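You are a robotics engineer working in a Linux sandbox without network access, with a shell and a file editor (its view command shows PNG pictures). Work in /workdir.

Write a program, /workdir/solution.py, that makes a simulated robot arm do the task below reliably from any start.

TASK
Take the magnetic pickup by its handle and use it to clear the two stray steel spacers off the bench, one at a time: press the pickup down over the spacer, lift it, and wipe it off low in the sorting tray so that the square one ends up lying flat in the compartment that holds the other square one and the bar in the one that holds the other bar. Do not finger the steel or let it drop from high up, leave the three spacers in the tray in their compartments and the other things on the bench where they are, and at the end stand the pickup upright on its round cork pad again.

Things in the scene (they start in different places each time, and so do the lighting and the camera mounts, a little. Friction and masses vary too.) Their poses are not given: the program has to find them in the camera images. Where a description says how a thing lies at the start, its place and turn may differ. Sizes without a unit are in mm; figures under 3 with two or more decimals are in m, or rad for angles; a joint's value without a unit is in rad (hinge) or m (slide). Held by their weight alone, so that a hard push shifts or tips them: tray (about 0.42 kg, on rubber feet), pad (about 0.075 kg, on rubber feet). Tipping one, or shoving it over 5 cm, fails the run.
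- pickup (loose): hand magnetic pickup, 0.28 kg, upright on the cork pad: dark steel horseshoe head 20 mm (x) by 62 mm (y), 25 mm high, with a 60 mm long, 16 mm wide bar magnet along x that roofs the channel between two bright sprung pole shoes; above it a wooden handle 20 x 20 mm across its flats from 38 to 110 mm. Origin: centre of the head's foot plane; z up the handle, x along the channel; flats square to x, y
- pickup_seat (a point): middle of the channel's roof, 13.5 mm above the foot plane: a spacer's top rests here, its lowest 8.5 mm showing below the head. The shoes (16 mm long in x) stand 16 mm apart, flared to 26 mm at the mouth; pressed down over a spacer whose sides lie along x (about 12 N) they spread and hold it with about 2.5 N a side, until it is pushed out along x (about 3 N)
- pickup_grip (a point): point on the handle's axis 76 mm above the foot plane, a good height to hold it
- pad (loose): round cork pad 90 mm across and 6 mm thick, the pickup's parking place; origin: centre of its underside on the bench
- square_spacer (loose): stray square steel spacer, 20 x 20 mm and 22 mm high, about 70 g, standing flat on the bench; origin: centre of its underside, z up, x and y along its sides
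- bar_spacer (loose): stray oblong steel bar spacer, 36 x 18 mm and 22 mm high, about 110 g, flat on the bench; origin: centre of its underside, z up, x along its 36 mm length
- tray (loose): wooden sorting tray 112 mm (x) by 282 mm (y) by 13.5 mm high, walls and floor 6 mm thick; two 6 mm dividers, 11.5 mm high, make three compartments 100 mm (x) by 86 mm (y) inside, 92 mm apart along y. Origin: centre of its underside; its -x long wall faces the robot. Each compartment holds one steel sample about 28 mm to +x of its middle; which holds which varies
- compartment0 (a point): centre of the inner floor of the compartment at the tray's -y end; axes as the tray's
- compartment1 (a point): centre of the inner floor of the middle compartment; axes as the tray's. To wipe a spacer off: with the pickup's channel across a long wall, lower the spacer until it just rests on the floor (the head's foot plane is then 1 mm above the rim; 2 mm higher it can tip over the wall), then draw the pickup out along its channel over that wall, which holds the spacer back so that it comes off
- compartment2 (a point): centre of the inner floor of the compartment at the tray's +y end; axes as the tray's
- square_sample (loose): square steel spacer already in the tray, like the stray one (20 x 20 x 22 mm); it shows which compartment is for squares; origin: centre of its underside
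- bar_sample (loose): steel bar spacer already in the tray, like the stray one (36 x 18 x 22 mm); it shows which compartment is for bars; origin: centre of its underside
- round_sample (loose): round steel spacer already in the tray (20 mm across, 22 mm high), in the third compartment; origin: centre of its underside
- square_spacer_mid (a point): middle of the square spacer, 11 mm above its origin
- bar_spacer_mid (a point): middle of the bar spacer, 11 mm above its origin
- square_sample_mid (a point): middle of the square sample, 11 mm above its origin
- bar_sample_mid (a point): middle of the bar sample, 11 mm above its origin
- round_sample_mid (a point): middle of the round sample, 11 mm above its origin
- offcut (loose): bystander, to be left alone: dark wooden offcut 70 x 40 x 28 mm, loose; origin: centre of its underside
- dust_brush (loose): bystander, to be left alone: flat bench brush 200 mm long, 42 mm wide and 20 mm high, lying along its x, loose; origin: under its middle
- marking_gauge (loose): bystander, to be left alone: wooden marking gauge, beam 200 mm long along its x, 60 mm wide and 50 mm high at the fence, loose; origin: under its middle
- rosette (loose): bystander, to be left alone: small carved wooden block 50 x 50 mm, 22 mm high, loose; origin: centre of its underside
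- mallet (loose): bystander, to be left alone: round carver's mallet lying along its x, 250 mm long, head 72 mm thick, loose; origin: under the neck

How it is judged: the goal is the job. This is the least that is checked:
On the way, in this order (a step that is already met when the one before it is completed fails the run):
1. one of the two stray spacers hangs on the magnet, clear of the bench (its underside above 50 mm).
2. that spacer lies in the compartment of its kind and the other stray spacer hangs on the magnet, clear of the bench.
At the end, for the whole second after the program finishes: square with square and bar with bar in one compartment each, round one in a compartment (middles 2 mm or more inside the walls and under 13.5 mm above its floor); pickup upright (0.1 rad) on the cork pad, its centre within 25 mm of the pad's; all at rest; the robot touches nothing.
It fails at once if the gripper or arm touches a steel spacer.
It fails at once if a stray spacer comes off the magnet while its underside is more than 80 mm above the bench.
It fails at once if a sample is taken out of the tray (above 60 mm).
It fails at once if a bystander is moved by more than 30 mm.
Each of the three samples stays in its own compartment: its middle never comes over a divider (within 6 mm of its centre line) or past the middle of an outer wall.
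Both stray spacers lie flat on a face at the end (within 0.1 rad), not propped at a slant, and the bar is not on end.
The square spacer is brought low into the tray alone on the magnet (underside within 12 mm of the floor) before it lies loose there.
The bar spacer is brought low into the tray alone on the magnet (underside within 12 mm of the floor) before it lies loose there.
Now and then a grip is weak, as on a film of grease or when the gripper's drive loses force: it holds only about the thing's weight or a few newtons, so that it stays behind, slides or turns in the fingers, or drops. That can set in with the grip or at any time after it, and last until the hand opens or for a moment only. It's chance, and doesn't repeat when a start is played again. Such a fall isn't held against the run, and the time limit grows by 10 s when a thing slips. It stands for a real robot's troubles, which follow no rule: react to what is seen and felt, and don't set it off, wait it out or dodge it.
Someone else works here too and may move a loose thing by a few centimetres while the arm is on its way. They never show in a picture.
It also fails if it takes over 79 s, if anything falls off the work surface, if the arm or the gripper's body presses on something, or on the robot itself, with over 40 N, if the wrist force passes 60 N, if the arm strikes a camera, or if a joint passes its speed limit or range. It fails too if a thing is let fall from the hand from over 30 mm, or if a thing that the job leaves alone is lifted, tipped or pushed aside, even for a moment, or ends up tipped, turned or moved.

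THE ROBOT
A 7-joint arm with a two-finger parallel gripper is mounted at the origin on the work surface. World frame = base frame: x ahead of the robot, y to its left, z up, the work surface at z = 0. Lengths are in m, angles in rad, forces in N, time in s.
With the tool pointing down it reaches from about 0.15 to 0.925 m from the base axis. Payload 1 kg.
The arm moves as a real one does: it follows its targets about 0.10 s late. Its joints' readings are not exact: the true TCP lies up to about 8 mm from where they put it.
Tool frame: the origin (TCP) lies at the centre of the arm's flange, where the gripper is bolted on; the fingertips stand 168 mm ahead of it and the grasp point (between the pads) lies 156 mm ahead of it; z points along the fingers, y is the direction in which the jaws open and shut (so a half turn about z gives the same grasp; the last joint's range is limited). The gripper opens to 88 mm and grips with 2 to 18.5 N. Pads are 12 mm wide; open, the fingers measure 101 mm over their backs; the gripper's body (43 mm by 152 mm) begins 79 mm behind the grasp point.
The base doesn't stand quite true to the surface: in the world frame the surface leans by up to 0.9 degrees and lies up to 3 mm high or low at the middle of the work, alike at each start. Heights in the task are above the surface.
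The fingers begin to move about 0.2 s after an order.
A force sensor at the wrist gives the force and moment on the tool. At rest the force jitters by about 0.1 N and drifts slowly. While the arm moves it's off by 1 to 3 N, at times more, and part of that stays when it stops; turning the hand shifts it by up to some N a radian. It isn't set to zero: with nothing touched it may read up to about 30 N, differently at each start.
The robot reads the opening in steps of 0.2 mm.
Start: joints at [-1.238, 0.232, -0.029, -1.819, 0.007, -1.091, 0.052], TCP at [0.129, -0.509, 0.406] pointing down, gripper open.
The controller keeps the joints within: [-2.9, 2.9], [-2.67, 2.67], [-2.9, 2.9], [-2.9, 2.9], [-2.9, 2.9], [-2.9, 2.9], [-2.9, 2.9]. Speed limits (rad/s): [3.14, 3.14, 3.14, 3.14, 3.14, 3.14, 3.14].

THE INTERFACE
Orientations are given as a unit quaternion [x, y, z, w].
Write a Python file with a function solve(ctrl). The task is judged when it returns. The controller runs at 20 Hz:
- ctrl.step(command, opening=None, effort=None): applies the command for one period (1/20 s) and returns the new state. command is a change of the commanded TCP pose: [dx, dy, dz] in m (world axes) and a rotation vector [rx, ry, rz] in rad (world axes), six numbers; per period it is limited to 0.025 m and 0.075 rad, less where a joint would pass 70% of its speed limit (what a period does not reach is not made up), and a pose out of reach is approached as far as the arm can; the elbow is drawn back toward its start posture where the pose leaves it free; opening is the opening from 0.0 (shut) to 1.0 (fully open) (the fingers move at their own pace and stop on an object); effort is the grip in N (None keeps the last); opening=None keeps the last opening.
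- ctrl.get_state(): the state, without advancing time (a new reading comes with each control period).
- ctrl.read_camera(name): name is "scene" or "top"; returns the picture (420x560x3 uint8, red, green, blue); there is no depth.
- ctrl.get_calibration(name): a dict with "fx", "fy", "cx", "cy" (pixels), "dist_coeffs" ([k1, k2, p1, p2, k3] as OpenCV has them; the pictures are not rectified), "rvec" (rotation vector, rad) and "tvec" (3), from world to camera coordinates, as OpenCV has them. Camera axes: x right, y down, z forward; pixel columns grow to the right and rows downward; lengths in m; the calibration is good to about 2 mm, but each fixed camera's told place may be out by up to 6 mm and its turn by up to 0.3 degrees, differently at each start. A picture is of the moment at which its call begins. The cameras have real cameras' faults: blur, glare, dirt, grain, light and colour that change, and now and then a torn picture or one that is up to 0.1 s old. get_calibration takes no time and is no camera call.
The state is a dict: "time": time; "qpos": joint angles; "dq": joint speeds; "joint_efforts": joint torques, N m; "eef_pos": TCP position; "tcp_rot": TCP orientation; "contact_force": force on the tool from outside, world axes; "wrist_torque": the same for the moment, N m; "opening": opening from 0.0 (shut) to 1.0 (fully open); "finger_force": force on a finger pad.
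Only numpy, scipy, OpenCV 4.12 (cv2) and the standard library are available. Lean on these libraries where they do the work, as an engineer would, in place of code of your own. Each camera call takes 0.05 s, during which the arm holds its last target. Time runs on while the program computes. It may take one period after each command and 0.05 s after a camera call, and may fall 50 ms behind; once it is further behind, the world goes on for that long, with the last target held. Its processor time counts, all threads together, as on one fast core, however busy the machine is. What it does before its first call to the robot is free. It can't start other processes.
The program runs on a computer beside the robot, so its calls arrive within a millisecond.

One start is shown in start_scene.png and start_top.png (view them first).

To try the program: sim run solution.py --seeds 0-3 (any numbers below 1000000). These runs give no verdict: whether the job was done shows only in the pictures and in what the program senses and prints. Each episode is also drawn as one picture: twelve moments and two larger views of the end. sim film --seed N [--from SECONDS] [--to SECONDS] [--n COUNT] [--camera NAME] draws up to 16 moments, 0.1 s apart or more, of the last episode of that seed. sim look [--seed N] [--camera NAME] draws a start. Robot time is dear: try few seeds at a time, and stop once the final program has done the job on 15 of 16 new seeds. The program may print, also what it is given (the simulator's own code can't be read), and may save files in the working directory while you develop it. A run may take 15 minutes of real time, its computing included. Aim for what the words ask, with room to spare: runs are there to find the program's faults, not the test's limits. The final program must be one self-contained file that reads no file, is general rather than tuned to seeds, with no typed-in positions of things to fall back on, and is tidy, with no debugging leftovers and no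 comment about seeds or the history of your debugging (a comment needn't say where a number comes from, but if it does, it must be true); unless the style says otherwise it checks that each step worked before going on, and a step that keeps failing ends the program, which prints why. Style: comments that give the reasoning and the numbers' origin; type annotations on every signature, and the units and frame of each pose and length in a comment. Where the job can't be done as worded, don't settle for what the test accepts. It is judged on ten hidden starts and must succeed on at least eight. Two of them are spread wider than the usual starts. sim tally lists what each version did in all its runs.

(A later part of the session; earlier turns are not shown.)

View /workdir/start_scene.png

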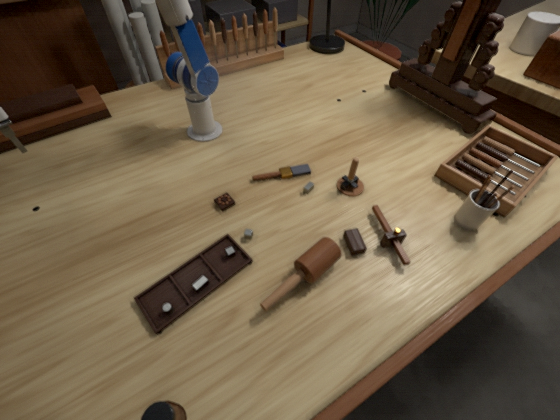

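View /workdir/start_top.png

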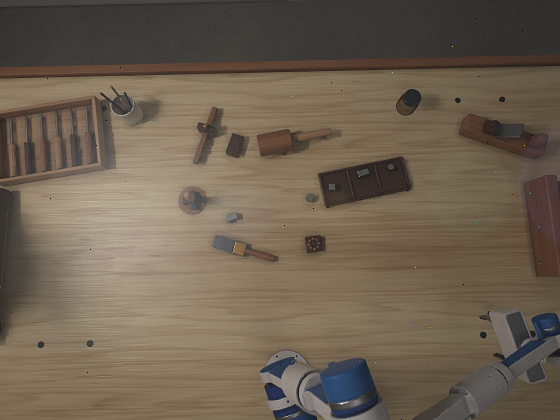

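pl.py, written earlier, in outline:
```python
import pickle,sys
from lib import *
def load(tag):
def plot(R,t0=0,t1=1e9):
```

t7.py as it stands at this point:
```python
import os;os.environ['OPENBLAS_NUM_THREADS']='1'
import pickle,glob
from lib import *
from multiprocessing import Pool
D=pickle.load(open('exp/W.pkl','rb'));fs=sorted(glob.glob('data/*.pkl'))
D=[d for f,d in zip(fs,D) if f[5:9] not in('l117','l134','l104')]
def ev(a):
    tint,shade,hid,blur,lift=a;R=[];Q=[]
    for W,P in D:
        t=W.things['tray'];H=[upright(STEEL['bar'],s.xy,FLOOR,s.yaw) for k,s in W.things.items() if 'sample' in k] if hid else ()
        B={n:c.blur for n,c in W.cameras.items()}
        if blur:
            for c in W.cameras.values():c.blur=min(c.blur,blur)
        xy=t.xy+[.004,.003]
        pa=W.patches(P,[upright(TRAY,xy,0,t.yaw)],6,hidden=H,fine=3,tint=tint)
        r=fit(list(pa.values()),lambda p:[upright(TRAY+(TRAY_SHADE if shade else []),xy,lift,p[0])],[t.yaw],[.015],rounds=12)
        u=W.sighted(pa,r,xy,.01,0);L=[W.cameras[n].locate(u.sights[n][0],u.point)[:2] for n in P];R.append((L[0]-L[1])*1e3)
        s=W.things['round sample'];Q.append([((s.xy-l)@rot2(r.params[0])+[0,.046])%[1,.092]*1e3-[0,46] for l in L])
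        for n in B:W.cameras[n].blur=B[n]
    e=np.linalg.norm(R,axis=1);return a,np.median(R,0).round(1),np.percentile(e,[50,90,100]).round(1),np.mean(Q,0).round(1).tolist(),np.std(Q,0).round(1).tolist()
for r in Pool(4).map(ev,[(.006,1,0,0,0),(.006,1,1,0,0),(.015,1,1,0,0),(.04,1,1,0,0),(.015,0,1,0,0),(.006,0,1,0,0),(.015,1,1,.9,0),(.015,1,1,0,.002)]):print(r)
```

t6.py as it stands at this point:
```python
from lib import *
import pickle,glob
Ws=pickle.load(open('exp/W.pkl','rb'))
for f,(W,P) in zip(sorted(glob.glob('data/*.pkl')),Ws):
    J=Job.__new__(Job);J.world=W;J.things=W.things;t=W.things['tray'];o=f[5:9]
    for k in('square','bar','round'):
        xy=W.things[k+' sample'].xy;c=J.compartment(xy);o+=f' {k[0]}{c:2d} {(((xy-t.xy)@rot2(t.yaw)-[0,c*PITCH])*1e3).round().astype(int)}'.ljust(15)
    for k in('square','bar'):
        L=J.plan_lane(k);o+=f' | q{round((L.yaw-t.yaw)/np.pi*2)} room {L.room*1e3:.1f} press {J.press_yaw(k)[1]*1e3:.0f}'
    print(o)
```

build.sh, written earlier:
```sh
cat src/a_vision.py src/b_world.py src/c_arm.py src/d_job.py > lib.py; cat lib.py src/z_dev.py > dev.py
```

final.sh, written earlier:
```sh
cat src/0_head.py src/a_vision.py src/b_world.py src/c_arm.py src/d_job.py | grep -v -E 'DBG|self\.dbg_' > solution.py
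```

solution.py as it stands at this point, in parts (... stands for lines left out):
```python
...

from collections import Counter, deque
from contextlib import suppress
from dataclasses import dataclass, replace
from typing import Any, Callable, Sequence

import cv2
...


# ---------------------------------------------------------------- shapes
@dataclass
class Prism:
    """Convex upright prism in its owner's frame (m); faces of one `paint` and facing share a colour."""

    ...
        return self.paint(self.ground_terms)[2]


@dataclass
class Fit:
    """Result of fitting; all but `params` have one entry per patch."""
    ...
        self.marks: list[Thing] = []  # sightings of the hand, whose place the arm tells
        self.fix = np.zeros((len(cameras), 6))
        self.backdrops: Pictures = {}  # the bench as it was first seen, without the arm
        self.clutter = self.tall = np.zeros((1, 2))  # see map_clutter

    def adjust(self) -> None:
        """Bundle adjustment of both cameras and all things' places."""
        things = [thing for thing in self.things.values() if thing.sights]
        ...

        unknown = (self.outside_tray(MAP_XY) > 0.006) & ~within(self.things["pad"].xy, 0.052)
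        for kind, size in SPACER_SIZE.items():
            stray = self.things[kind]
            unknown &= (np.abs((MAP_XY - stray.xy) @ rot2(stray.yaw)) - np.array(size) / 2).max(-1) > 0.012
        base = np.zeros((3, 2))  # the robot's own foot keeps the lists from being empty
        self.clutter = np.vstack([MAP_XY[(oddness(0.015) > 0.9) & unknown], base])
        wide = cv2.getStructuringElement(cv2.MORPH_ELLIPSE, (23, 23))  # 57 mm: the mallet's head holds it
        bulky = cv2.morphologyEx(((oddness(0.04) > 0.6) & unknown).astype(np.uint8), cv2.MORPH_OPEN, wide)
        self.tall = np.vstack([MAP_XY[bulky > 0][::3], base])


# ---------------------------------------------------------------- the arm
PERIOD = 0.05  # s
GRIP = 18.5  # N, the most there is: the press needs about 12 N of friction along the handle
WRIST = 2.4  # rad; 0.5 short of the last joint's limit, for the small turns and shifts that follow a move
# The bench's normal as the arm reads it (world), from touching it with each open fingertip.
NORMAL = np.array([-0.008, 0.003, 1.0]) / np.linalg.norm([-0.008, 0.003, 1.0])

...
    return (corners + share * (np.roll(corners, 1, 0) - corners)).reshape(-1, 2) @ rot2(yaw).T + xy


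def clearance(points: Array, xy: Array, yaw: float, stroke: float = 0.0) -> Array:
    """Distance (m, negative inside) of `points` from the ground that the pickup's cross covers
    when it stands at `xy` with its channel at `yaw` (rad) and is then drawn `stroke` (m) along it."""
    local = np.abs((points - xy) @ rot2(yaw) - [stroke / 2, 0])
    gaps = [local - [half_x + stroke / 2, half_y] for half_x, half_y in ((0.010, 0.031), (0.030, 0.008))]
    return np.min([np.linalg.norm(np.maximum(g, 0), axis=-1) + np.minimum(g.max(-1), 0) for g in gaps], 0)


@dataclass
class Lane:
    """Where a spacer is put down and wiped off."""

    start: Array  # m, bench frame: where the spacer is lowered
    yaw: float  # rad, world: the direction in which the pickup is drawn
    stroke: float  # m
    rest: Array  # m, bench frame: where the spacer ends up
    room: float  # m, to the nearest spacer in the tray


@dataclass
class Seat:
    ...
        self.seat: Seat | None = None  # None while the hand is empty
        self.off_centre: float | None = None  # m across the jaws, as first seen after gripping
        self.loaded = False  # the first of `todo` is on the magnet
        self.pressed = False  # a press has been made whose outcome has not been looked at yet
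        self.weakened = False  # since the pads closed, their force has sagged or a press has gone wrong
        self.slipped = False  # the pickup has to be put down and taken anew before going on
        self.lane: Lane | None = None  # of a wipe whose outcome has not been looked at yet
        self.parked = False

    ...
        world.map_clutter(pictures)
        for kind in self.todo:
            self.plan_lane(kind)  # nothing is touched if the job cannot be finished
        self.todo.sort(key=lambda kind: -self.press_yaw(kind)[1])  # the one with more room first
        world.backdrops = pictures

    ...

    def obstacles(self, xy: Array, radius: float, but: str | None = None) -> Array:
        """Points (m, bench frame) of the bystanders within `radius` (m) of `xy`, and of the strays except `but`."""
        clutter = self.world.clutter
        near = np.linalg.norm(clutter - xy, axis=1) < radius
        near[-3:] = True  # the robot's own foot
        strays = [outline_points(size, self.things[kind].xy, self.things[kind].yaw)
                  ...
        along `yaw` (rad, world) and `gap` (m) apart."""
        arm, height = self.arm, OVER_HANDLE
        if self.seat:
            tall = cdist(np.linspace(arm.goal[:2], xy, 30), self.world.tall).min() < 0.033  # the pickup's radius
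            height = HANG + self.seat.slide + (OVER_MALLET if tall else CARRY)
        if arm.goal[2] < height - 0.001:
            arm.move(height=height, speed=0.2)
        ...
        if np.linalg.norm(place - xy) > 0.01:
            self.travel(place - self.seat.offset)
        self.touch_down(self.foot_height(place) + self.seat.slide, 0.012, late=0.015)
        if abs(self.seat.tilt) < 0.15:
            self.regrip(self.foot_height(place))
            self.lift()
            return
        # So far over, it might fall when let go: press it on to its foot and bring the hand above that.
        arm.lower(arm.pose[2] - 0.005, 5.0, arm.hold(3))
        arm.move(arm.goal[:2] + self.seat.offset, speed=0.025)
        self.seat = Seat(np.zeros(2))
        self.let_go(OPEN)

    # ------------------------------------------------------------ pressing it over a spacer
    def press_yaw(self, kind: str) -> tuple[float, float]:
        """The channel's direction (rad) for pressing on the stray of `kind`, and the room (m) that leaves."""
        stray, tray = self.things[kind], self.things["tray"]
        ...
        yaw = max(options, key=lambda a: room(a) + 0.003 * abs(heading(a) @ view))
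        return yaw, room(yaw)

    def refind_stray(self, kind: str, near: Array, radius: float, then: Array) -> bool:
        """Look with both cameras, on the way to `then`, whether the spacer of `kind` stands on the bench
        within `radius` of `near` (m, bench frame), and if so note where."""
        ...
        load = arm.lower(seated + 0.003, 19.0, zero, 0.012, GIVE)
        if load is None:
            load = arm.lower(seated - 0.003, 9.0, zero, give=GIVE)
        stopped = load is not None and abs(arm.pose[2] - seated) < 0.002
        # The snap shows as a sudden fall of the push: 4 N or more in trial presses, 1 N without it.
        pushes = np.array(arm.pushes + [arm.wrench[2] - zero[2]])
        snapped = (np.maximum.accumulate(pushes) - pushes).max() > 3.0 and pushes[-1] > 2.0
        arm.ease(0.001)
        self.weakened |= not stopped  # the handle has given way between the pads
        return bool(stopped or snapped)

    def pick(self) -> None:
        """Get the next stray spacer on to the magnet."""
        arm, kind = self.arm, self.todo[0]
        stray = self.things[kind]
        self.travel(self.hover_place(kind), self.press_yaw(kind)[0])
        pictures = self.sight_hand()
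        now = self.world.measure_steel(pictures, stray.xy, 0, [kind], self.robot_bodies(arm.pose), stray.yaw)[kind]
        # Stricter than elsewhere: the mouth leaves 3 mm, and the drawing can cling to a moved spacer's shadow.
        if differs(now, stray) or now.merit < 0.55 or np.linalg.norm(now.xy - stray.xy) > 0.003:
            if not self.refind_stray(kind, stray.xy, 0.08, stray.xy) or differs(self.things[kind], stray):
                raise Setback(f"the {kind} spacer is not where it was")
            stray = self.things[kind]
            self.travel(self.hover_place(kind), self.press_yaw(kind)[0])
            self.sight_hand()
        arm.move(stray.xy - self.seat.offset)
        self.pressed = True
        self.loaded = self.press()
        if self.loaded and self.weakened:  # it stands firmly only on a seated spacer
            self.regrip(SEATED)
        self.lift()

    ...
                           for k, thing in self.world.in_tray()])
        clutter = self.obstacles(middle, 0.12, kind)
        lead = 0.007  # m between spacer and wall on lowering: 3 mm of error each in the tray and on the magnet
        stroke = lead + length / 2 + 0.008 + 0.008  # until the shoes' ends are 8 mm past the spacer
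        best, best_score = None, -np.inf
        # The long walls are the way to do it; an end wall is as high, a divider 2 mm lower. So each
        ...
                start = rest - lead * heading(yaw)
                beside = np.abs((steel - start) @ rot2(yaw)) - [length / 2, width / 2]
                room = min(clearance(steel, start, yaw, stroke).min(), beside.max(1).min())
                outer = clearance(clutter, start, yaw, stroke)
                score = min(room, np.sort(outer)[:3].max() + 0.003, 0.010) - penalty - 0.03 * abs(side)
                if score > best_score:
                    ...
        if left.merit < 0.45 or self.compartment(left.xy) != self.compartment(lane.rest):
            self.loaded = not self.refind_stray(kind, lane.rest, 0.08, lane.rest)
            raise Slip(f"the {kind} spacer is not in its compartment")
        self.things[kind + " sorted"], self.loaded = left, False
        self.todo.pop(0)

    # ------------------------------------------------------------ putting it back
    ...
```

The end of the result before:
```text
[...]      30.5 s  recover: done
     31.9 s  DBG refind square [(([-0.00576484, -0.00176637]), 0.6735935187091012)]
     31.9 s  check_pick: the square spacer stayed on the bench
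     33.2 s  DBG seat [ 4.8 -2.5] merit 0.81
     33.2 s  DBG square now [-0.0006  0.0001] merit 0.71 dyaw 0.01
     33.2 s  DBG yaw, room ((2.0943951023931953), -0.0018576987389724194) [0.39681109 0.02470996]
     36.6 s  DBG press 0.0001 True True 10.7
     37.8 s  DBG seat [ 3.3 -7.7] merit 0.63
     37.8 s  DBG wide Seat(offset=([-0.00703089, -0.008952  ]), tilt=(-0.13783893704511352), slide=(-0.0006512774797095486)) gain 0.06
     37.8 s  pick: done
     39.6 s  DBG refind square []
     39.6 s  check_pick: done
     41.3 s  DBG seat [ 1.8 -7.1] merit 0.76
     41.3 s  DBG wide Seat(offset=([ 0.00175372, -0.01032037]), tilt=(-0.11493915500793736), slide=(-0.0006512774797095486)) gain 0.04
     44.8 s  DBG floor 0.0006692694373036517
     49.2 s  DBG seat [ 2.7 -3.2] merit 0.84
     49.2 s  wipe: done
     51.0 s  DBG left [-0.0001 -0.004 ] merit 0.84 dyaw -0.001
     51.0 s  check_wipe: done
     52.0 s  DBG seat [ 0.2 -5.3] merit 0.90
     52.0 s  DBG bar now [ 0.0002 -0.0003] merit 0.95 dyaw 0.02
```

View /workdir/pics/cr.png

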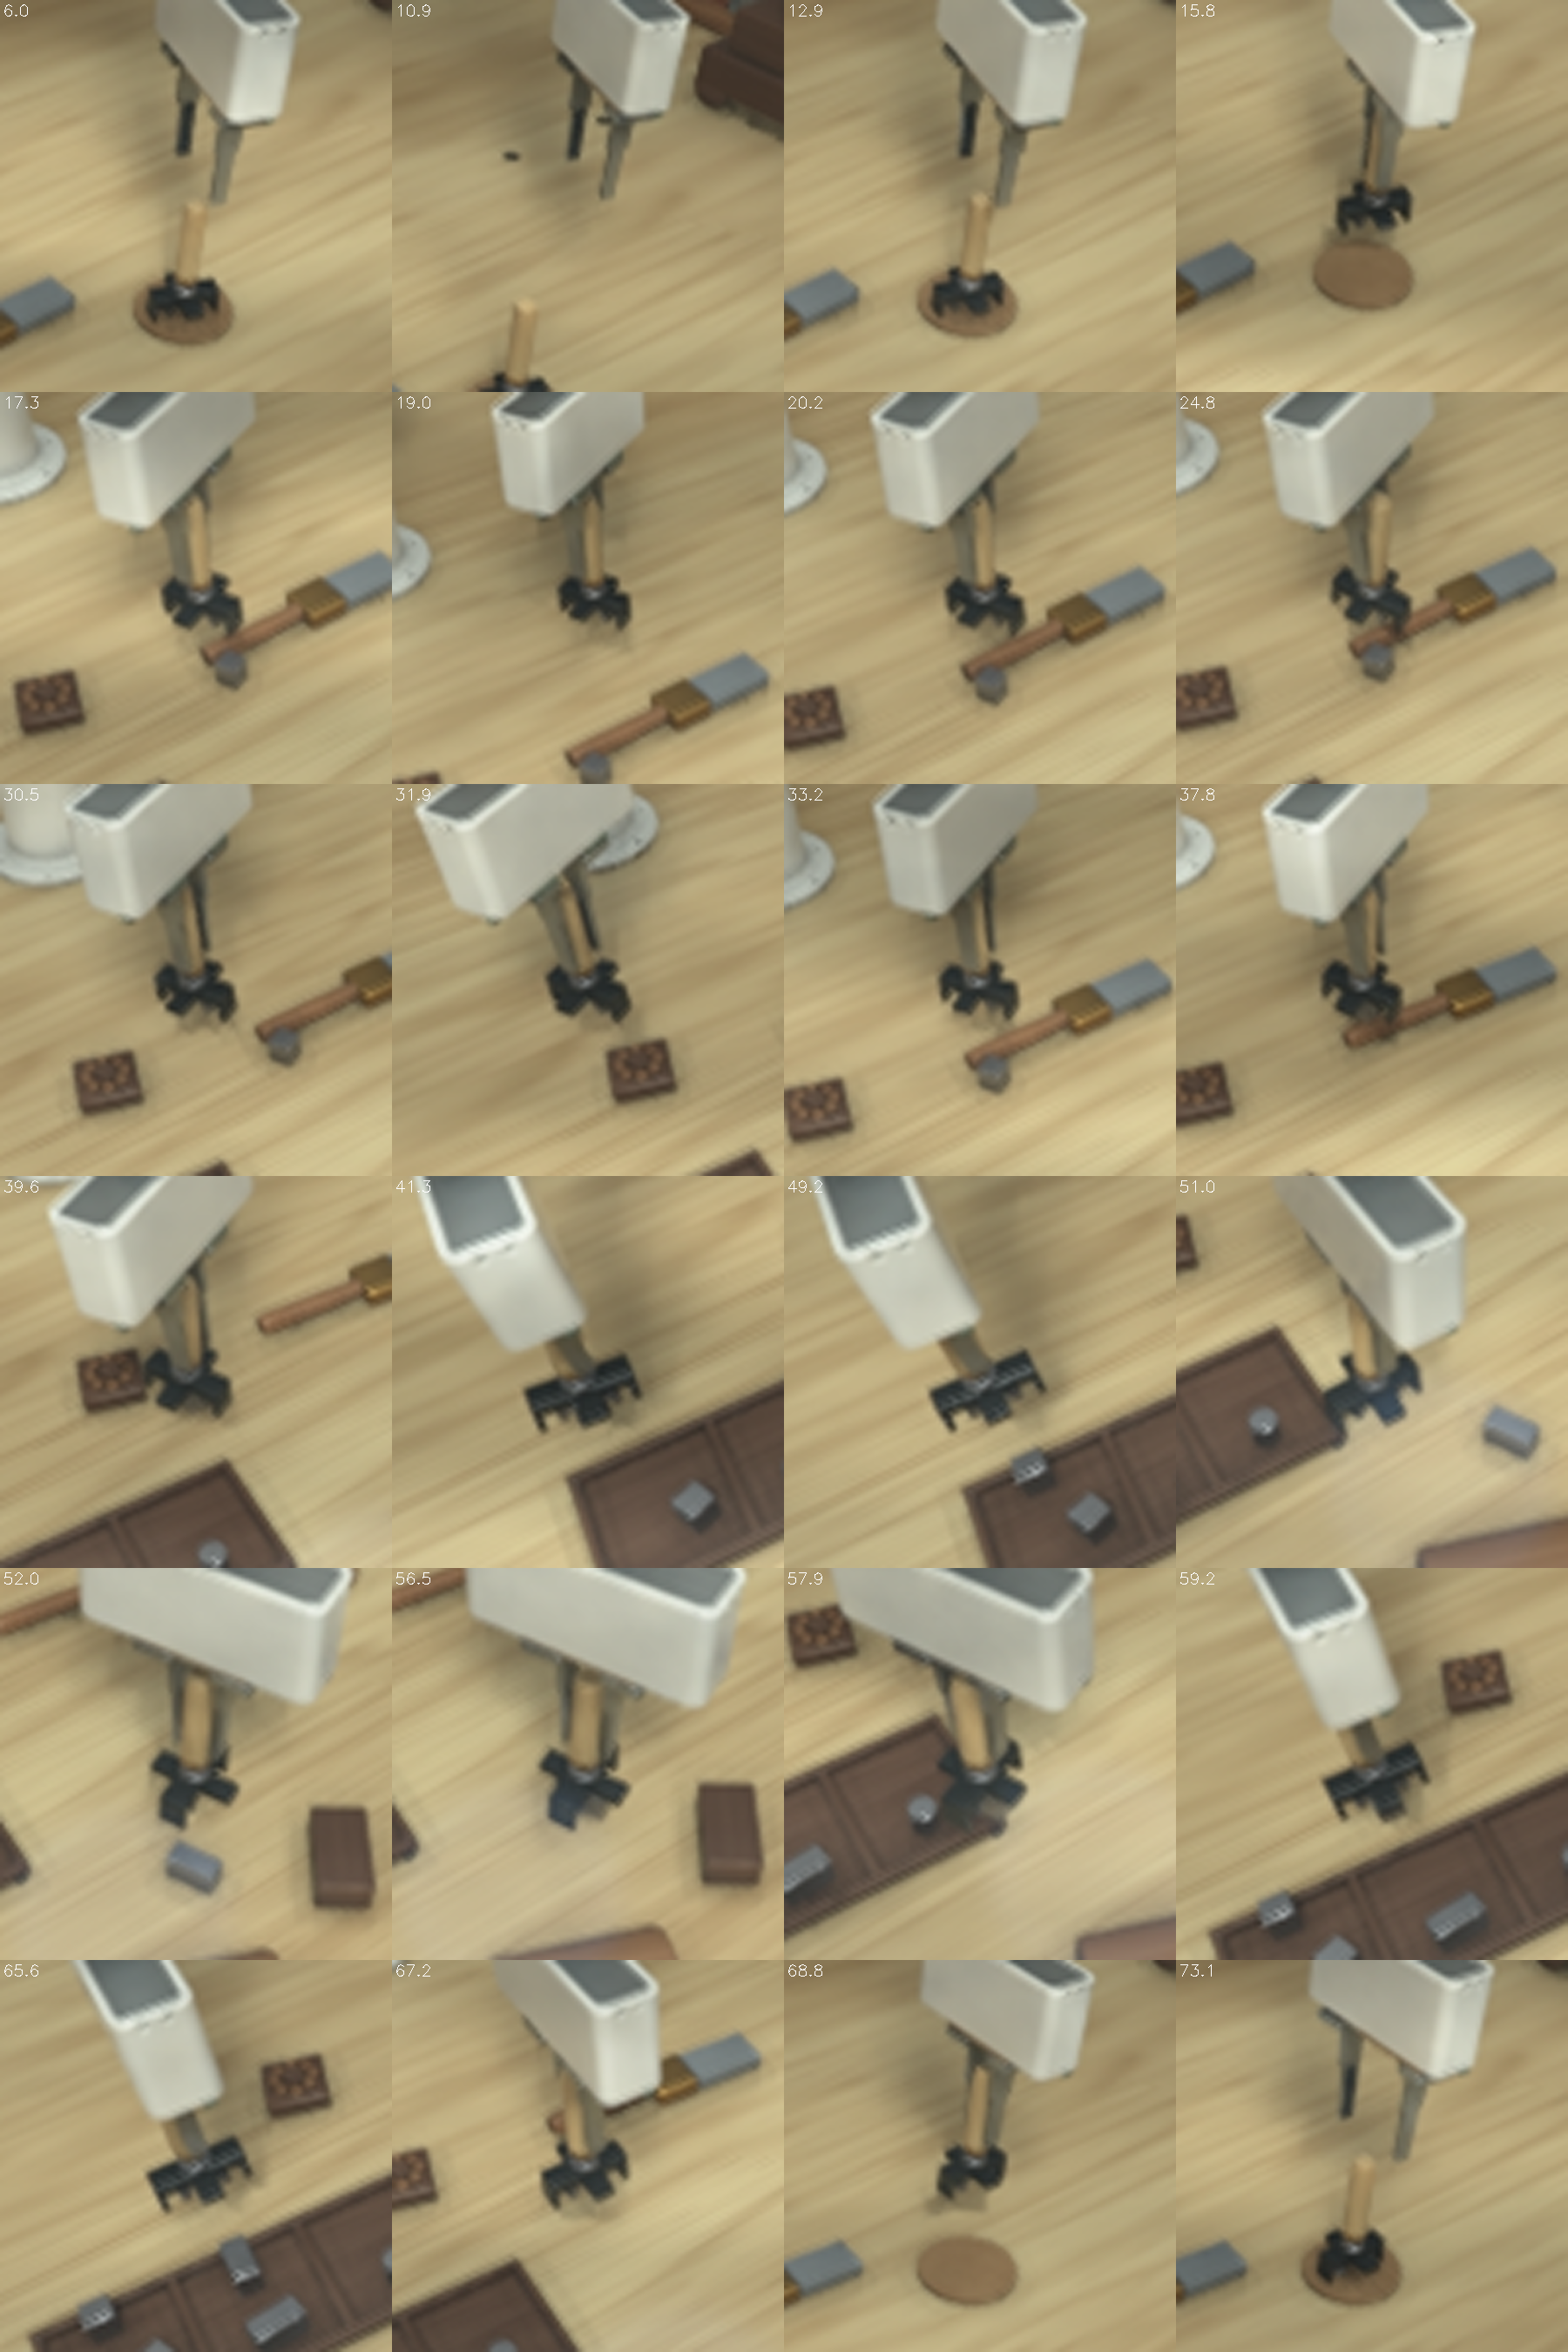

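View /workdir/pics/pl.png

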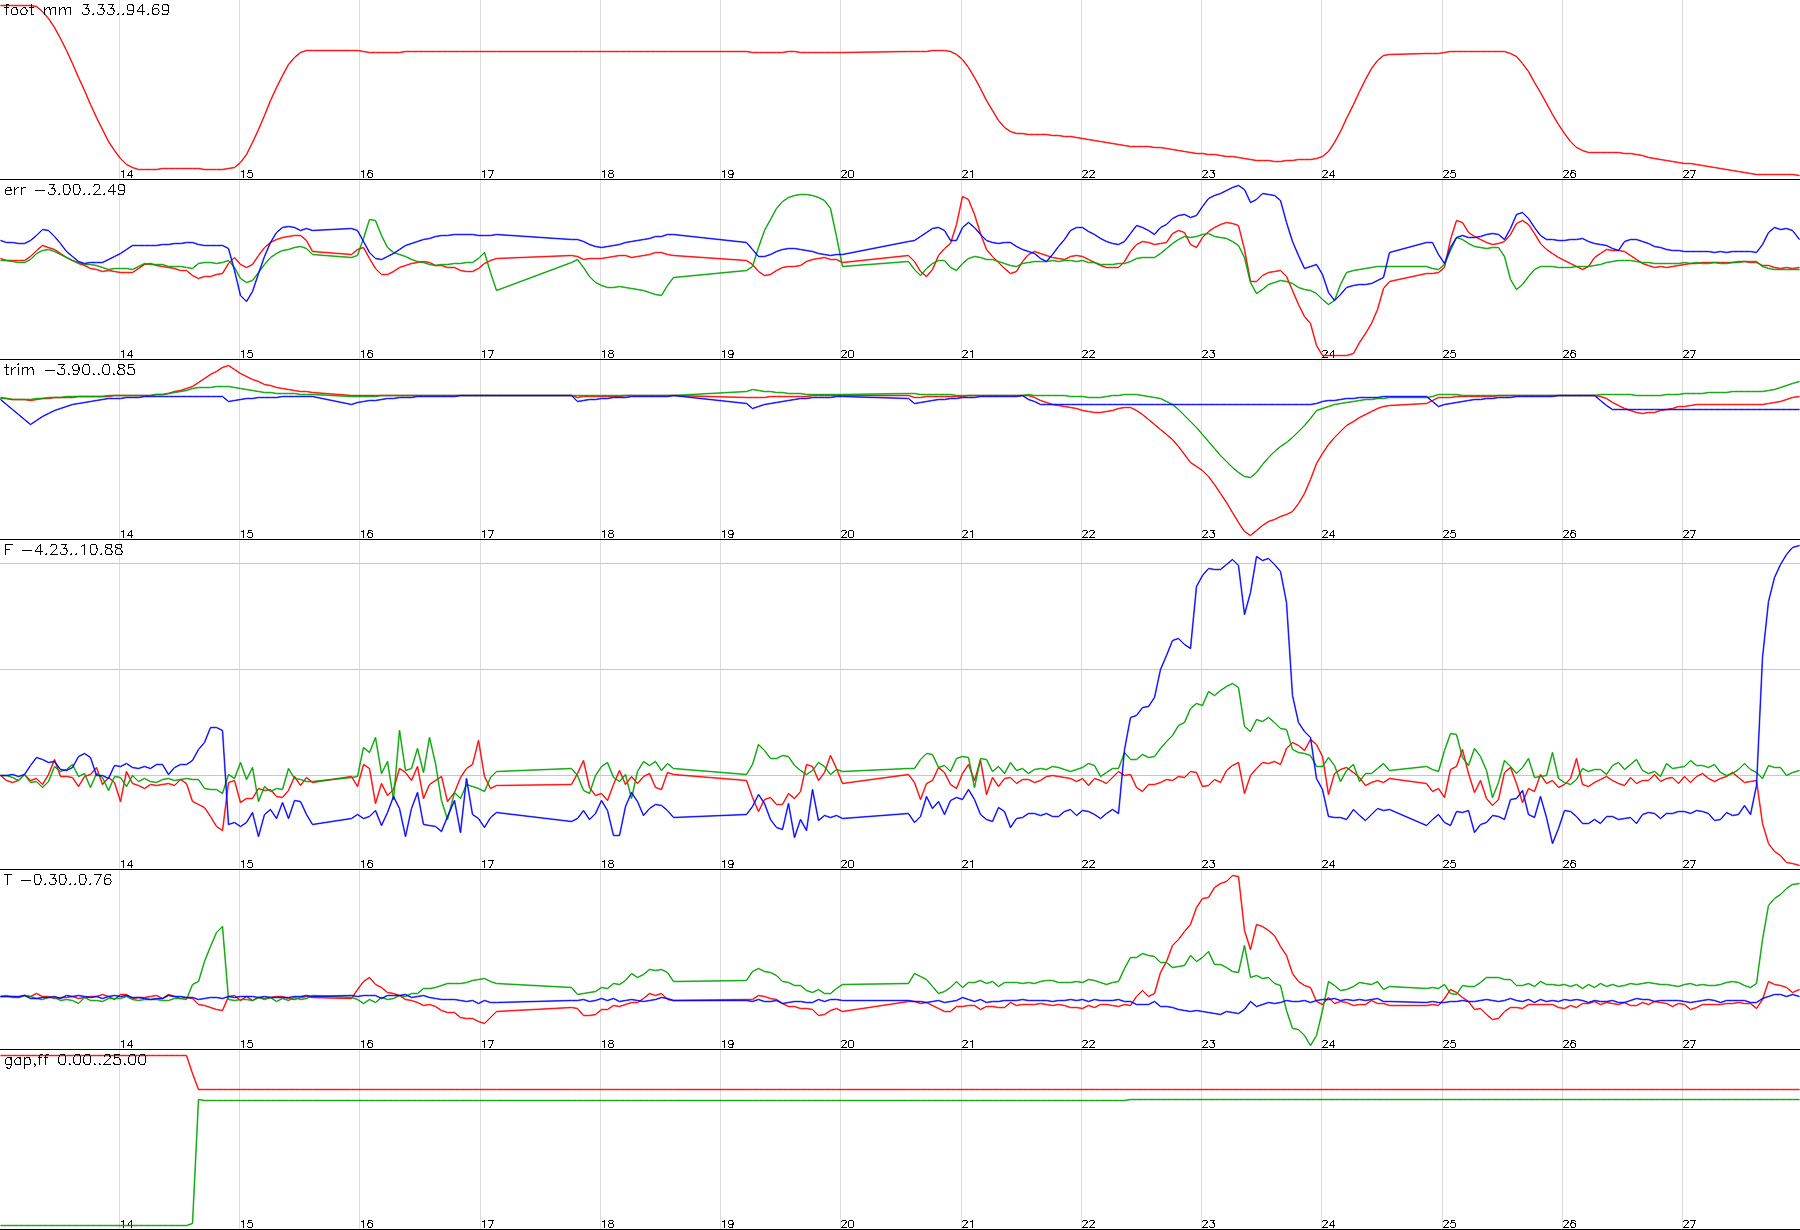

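```bash
cd /workdir; grep -E "seed 2009|park" out.txt | cut -c1-100; sim tally | tail -1; cat > t7.py <<'E'
from pl import *
def show(W,P,xy,yaws):
    out=[]
    for n in ('top','scene'):
        F=rectify(W.cameras[n],P[n],0.015);i=int((xy[0]-MAP_X[0])/CELL)-30;j=int((xy[1]-MAP_Y[0])/CELL)-30
        I=cv2.resize(np.clip(F[i:i+60,j:j+60],0,255).astype(np.uint8),(480,480),interpolation=cv2.INTER_CUBIC)
        px=lambda p:(((np.asarray(p)-MAP_XY[i,j])/CELL+.5)*8)[...,::-1].astype(np.int32)
        for c in px(W.clutter): cv2.circle(I,tuple(map(int,c)),1,(0,0,255),-1)
        for y,col in zip(yaws,((0,255,0),(255,0,255))): cv2.polylines(I,[px(box(.02,.062)@rot2(y).T+xy)],True,col)
        out.append(I)
    return np.vstack(out)
d,R=load('29010'); W=World({n:Camera(d['cal'][n],BLUR[n]) for n in BLUR}); P0={k:v.astype(np.float32) for k,v in d['pics'][0][1].items()}
W.find_tray(P0);W.find_pickup_on_pad(P0);W.things.update(W.find_strays(P0,['square','bar'],True));W.adjust();W.map_clutter(P0)
s,P=min([p for p in d['pics'] if len(p[1])==2],key=lambda p:abs(p[0]['time']-19));P={k:v.astype(np.float32) for k,v in P.items()}
q=W.find_strays(P,['square'],within(W.things['square'].xy,.08))['square'];print(q.xy,q.yaw)
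o=[show(W,P,q.xy,[q.yaw,q.yaw+np.pi/2])]
import glob;Ws=dict(zip([f[5:9] for f in sorted(glob.glob('data/*.pkl'))],pickle.load(open('exp/W.pkl','rb'))))
for f,k in (('l103','square'),('l112','bar'),('l118','bar')):
    W,P=Ws[f];o.append(show(W,P,W.things[k].xy,[W.things[k].yaw]))
cv2.imwrite('pics/v.png',np.hstack(o)[...,::-1])
E
python3 t7.py
```

View /workdir/pics/v.png

```text
seed 2009: ran (74.45 s, 6.4 s of it while the program computed)
     73.1 s  DBG parked [-0.003   0.0026] merit 0.87
     73.1 s  park: done
seed 2009 drawn, picture: /workdir/pics/film_49_2009.png
version 15, dev.py: 1 runs, on seeds 2009; peak wrist force 11 N, highest fall 2 mm, largest shift of a thing to be left alone 15 mm
[0.39388042 0.03421097] 0.50215478198636
```

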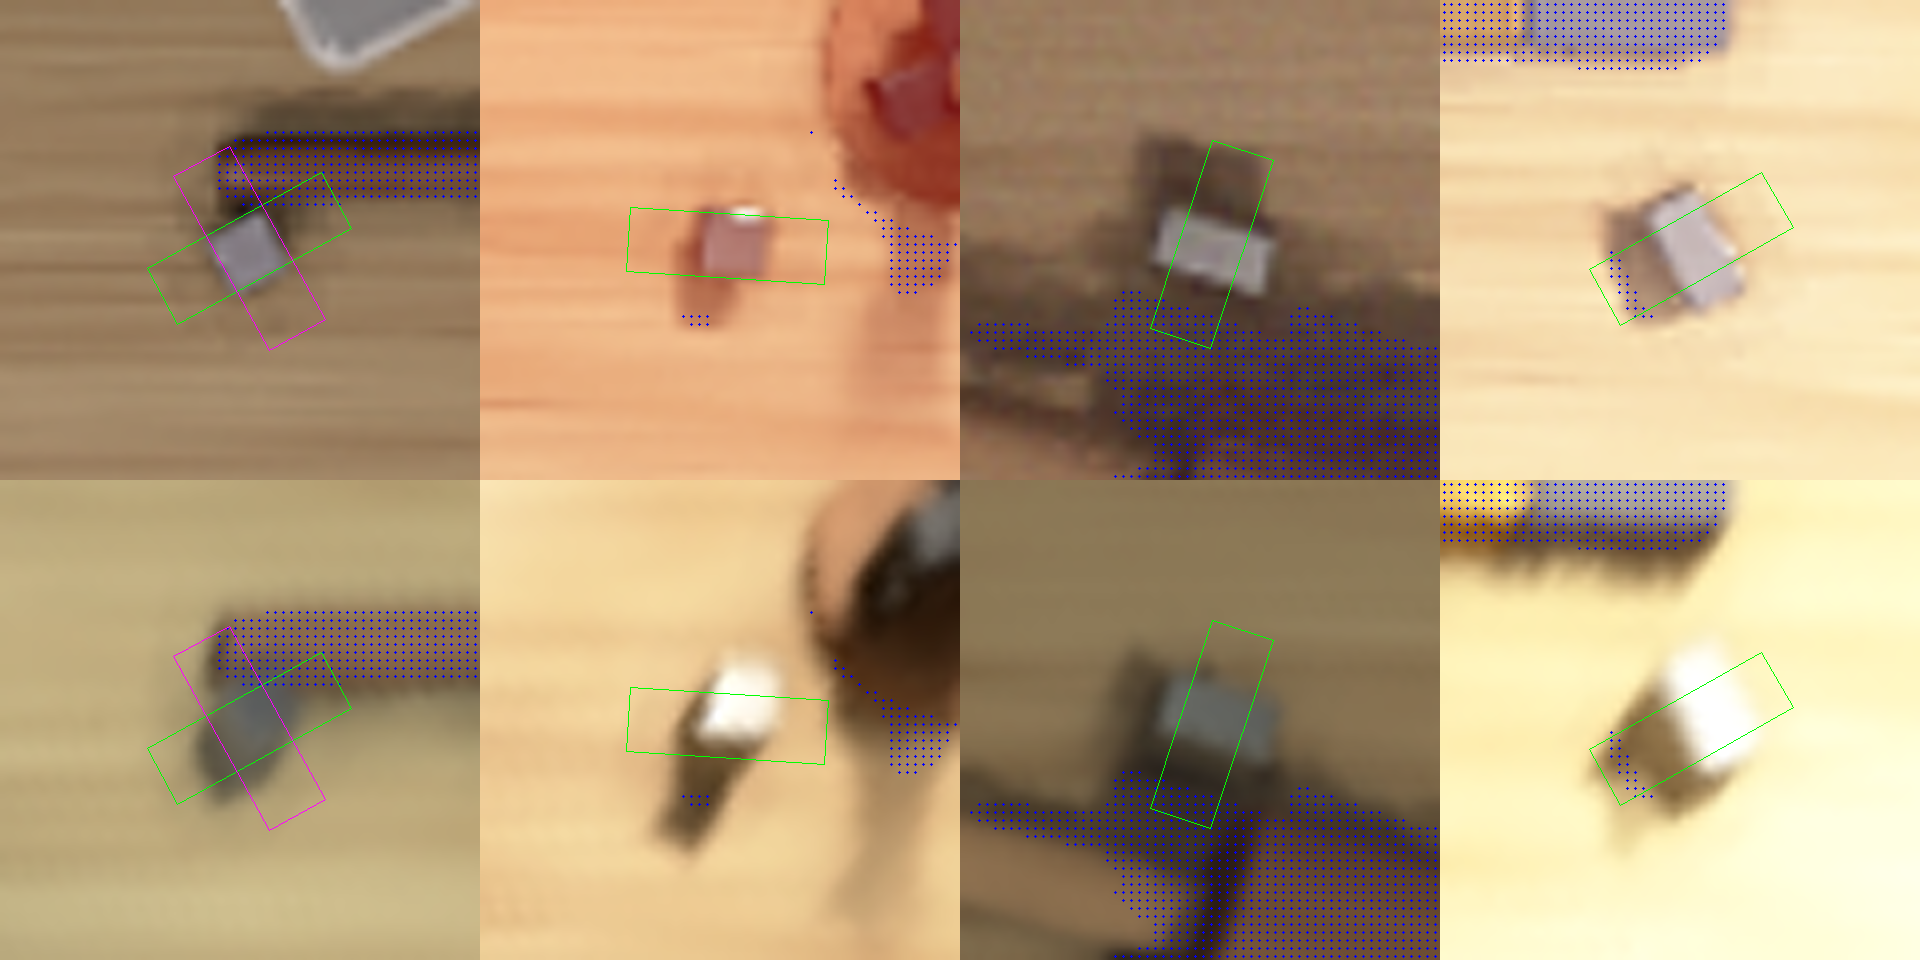

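```bash
cd /workdir; python3 - <<'E'
def rep(a,b):
    global s
    assert s.count(a)==1,a
    s=s.replace(a,b)
p='/workdir/src/a_vision.py';s=open(p).read()
rep('from dataclasses import','from copy import copy\nfrom dataclasses import')
rep('from typing import','from itertools import product\nfrom typing import')
open(p,'w').write(s)

p='/workdir/src/b_world.py';s=open(p).read()
rep('''  # see map_clutter
''','''  # see map_clutter
        self.mapper = cameras["top"]  # the top camera as it was corrected when they were listed
''')
rep('''            stray = self.things[kind]
            unknown &= (np.abs((MAP_XY - stray.xy) @ rot2(stray.yaw)) - np.array(size) / 2).max(-1) > 0.012
''','''            stray = self.things[kind]  # its shadow is about as long as it is high
            unknown &= (np.abs((MAP_XY - stray.xy) @ rot2(stray.yaw)) - np.array(size) / 2).max(-1) > SPACER_H
''')
rep('''        self.tall = np.vstack([MAP_XY[bulky > 0][::3], base])
''','''        self.tall = np.vstack([MAP_XY[bulky > 0][::3], base])
        self.mapper = copy(self.cameras["top"])

    def drift(self, xy: Array) -> Array:
        """How far (m, bench axes) later corrections of the cameras have moved what was listed near `xy`."""
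        point = np.r_[xy, 0.015]
        return self.cameras["top"].locate(self.mapper.project(point), point)[:2] - xy
''')
open(p,'w').write(s)

p='/workdir/src/d_job.py';s=open(p).read()
rep('clutter = self.world.clutter\n','clutter = self.world.clutter + self.world.drift(xy)\n')
rep('''            tall = cdist(np.linspace(arm.goal[:2], xy, 30), self.world.tall).min() < 0.033  # the pickup's radius
''','''            way = np.linspace(arm.goal[:2], xy, 30) - self.world.drift(xy)
            tall = cdist(way, self.world.tall).min() < 0.033  # the pickup's radius
''')
a=s.index('def clearance(');b=s.index('@dataclass\nclass Lane')
s=s[:a]+'''def clearance(points: Array, xy: Array, yaw: float, stroke: float = 0.0) -> Array:
    """Distances (m, negative inside) of `points` from the ground that the head (row 0) and the magnet (row 1)
    cover when the pickup stands at `xy` (m, bench frame) with its channel at `yaw` (rad) and is then drawn
    `stroke` (m) along it."""
    local = np.abs((points - xy) @ rot2(yaw) - [stroke / 2, 0])
    gaps = [local - [half_x + stroke / 2, half_y] for half_x, half_y in ((0.010, 0.031), (0.030, 0.008))]
    return np.array([np.linalg.norm(np.maximum(g, 0), axis=-1) + np.minimum(g.max(-1), 0) for g in gaps])


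@dataclass
class Stance:
    """How the pickup is put over a stray spacer."""

    yaw: float  # rad, world: the channel's direction
    shift: float  # m along that, from the spacer's middle to the pickup's
    score: float  # higher with more room


'''+s[b:]
rep('outer = clearance(clutter, start, yaw, stroke)','outer = clearance(clutter, start, yaw, stroke).min(0)')
a=s.index('    def press_yaw(');b=s.index('    def refind_stray(')
s=s[:a]+'''    def plan_stance(self, kind: str) -> Stance:
        """The stance over the stray of `kind` that keeps the pickup off its neighbours."""
        stray, tray = self.things[kind], self.things["tray"]
        points = np.vstack([self.obstacles(stray.xy, 0.06, kind), outline_points(TRAY_SIZE, tray.xy, tray.yaw, 60)])
        view = self.behind(stray.xy, 1.0) - stray.xy
        # In a tight spot the 16 mm shoes still grip 7 mm off the middle, and their flare turns the square true.
        quarters, turns = ((0, 1), (0, -0.1, 0.1, -0.2, 0.2)) if kind == "square" else ((0,), (0,))
        stances = []
        for quarter, turn, shift in product(quarters, turns, (0, -0.0035, 0.0035, -0.007, 0.007)):
            yaw = stray.yaw + quarter * np.pi / 2 + turn
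            gaps = clearance(points, stray.xy + shift * heading(yaw), yaw)
            head, magnet = np.sort(gaps)[:, 2]  # two odd cells don't count
            room = min(head, max(magnet, 0.003), 0.012)  # the magnet is high enough to pass over tray and brush
            # 4 mm of room come first. With those, lay the channel along the scene camera's view: that
            # camera measures best across its view, and across the channel the mouth leaves only 3 mm.
            score = min(room, 0.004) + 0.05 * (room + 0.003 * abs(heading(yaw) @ view))
            stances.append(Stance(yaw, shift, score - 0.15 * abs(shift) - 0.008 * abs(turn)))
        return max(stances, key=lambda stance: stance.score)

'''+s[b:]
rep('-self.press_yaw(kind)[1])','-self.plan_stance(kind).score)')
a=s.index('    def pick(self)');b=s.index('        self.pressed = True\n')
s=s[:a]+'''    def pick(self) -> None:
        """Get the next stray spacer on to the magnet."""
        arm, kind = self.arm, self.todo[0]
        stray, stance = self.things[kind], self.plan_stance(kind)
        self.travel(self.hover_place(kind), stance.yaw)
        pictures = self.sight_hand()
        now = self.world.measure_steel(pictures, stray.xy, 0, [kind], self.robot_bodies(arm.pose), stray.yaw)[kind]
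        self.say(f"DBG {kind} now {(now.xy - stray.xy).round(4)} merit {now.merit:.2f} dyaw {now.yaw - stray.yaw:.2f}")
        # Stricter than elsewhere: the mouth leaves 3 mm, and the drawing can cling to a moved spacer's shadow.
        if differs(now, stray) or now.merit < 0.55 or np.linalg.norm(now.xy - stray.xy) > 0.003:
            if not self.refind_stray(kind, stray.xy, 0.08, stray.xy) or differs(self.things[kind], stray):
                raise Setback(f"the {kind} spacer is not where it was")
            stray, stance = self.things[kind], self.plan_stance(kind)
            self.travel(self.hover_place(kind), stance.yaw)
            self.sight_hand()
        self.say(f"DBG {stance} {stray.yaw:.2f}")
        arm.move(stray.xy + stance.shift * heading(stance.yaw) - self.seat.offset)
        self.overhang = abs(stance.shift)
'''+s[b:]
rep('''        self.pressed = False  # a press''','''        self.overhang = 0.0  # m that it sits off the middle of the channel, either way
        self.pressed = False  # a press''')
rep('''        self.lane: Lane | None = None''','''        self.unsure = False  # the last quick regrip after a slip did not cure it
        self.lane: Lane | None = None''')
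rep('''        stroke = lead + length / 2 + 0.008 + 0.008  # until''','''        lead += self.overhang
        stroke = lead + self.overhang + length / 2 + 0.008 + 0.008  # until''')
rep('''        self.things[kind + " sorted"], self.loaded = left, False
''','''        self.things[kind + " sorted"], self.loaded, self.overhang = left, False, 0.0
''')
rep('''        if abs(self.seat.tilt) < 0.15:
            self.regrip(self.foot_height(place))
            self.lift()
            return
        # So far over, it might fall when let go: press it on to its foot and bring the hand above that.
        arm.lower(arm.pose[2] - 0.005, 5.0, arm.hold(3))
        arm.move(arm.goal[:2] + self.seat.offset, speed=0.025)
        self.seat = Seat(np.zeros(2))
        self.let_go(OPEN)
''','''        if abs(self.seat.tilt) > 0.15:  # it might fall when let go: press it on to its foot, bring the hand above that
            arm.lower(arm.pose[2] - 0.005, 5.0, arm.hold(3))
            arm.move(arm.goal[:2] + self.seat.offset, speed=0.025)
            self.seat = Seat(np.zeros(2))
        elif not self.unsure:
            self.unsure = True
            self.regrip(self.foot_height(place))
            self.lift()
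            self.unsure = False
            return
        # Measure it afresh, height and all: whether it stands on a spacer may be what was misjudged.
        self.unsure = False
        self.let_go(OPEN)
        self.refind_pickup()
''')
rep('''        stopped = load is not None and abs(arm.pose[2] - seated) < 0.002
        # The snap shows as a sudden fall of the push: 4 N or more in trial presses, 1 N without it.
''','''        stopped = load is not None and abs(arm.pose[2] - seated) < 0.002
        # If the handle slid and the hand went on, the shoes may have snapped over all the same. That
        # shows as a sudden fall of the push: 4 N or more in trial presses, against 1 N without a snap.
''')
rep('''.max() > 3.0 and pushes[-1] > 2.0''','''.max() > 3.0 and pushes[-1] > 2.0 and arm.pose[2] < seated''')
rep('''self.weakened |= not stopped  # the handle has given way between the pads''','''self.weakened |= not stopped  # the handle may have moved between the pads''')
open(p,'w').write(s)
E
sh build.sh; sh final.sh; python3 -m pyflakes solution.py; awk 'length>120{print NR": "length}' solution.py; python3 t2.py >/dev/null; sed -i 's/J.world=W;/J.world=W;J.overhang=0;/; s/L=J.plan_lane(k);o+=.*/S=J.plan_stance(k);o+=f" | {k} turn {wrap(S.yaw-W.things[k].yaw,np.pi\/2):.1f} shift {S.shift} {S.score*1e3:.1f}"/' t6.py; python3 t6.py | cut -c1-4,50- | grep -v "turn -\?0.0 shift 0 .*turn -\?0.0 shift 0 "; sim run dev.py --seeds 2009 > out.txt; grep -v -E "hand shift|DBG tray now|sample" out.txt | sed 's/array//g; s/np.float64//g; s/sights=.*merit/merit/' | cut -c1-160 | head -50; sim tally | tail -2
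```

```text
l112 | square turn 0.0 shift 0 4.7 | bar turn 0.0 shift 0.0035 0.8
seed 2009: ran (53.98 s, 5.03 s of it while the program computed)
  peaks (forces smoothed over 0.04 s; joint_speed as a share of its limit): {'wrist_N': 17.12, 'joint_speed': 0.52}; upsets: ['square_spacer was moved 31 mm at 
  printed:
    tag 29010
      0.6 s  DBG tray [ 0.513  -0.2131] -3 merit 0.81
      0.6 s  DBG pickup [0.4449 0.2964] -19 merit 0.85
      0.6 s  DBG pad [0.442  0.3001] 0 merit 0.85
      0.6 s  DBG bar [0.6469 0.0148] 23 merit 0.87
      0.6 s  DBG square [0.4245 0.0259] 28 merit 0.81
      0.6 s  survey: done
      6.1 s  DBG pickup now [0.0001 0.    ] merit 0.87 dyaw 0.00
      9.1 s  DBG seat [ 3.  -0.2] merit 0.81
      9.1 s  take_pickup: done
     10.6 s  DBG seat [4.1 3.3] merit 0.76
     10.6 s  DBG wide Seat(offset=([-0.00455259,  0.0020688 ]), tilt=(-0.03563630686978128), slide=(0.008000000000000007)) gain 0.01
     10.6 s  DBG square now [-0.0303  0.009 ] merit 0.76 dyaw -0.28
     12.3 s  DBG refind square [(([-0.02944032,  0.00861919]), 0.6827469531421142)]
     12.3 s  pick: the square spacer is not where it was
     13.6 s  DBG seat [5.6 1.8] merit 0.81
     13.6 s  DBG wide Seat(offset=([-0.00337929,  0.0021183 ]), tilt=(0.02639652482445498), slide=(0.008000000000000007)) gain 0.00
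     13.6 s  DBG square now [-0.0004  0.0003] merit 0.71 dyaw -0.05
     13.6 s  DBG Stance(yaw=(2.2943951023931954), shift=-0.007, score=(0.0006396582956701327)) 0.52
     17.0 s  DBG press -0.0001 True True 17.6
     18.3 s  DBG seat [5.6 2.2] merit 0.85
     18.3 s  DBG wide Seat(offset=([-0.00202365,  0.00173942]), tilt=(0.027160754798836267), slide=(0.008000000000000007)) gain 0.00
     18.3 s  pick: done
     20.0 s  DBG refind square []
     20.0 s  check_pick: done
     21.5 s  DBG seat [1.7 4.5] merit 0.83
     21.5 s  DBG Lane(start=([ 0.48391817, -0.32103234]), yaw=(3.0866123089855626), stroke=0.047, rest=([ 0.46993932, -0.32026301]), room=0.011951587608488027) 
     24.6 s  DBG floor 0.0005518416661616649
     28.4 s  DBG seat [4.1 3.2] merit 0.84
     28.4 s  DBG wide Seat(offset=([-0.00368941,  0.00234721]), tilt=(0.008158347834255137), slide=(0.008000000000000007)) gain 0.01
     28.4 s  wipe: done
     30.6 s  DBG left [ 0.0025 -0.0011] merit 0.85 dyaw 0.013
     30.6 s  check_wipe: done
     31.7 s  DBG seat [-0.3  1.7] merit 0.88
     31.7 s  DBG bar now [ 0.0002 -0.0002] merit 0.95 dyaw 0.01
     31.7 s  DBG Stance(yaw=(0.40373158178311613), shift=0, score=(0.004668528758699313)) 0.40
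     34.9 s  DBG press 0.0005 True False 11.5
     36.2 s  DBG seat [-0.1  2.2] merit 0.86
     36.2 s  pick: done
     37.5 s  DBG refind bar []
     37.5 s  check_pick: done
     38.8 s  DBG seat [2.2 1.7] merit 0.86
     38.8 s  DBG Lane(start=([ 0.4915504 , -0.21816891]), yaw=(3.0866123089855626), stroke=0.041, rest=([ 0.48456098, -0.21778425]), room=0.014730476813334621) 
     41.7 s  DBG floor 0.0006842785002164828
     45.2 s  DBG seat [1.9 2. ] merit 0.86
     45.2 s  wipe: done
     46.8 s  DBG left [ 0.002  -0.0002] merit 0.86 dyaw -0.032
version 16, dev.py: 1 runs, on seeds 2009; peak wrist force 17 N, highest fall 1 mm, largest shift of a thing to be left alone 0 mm
The program as it stands hasn't run.
```

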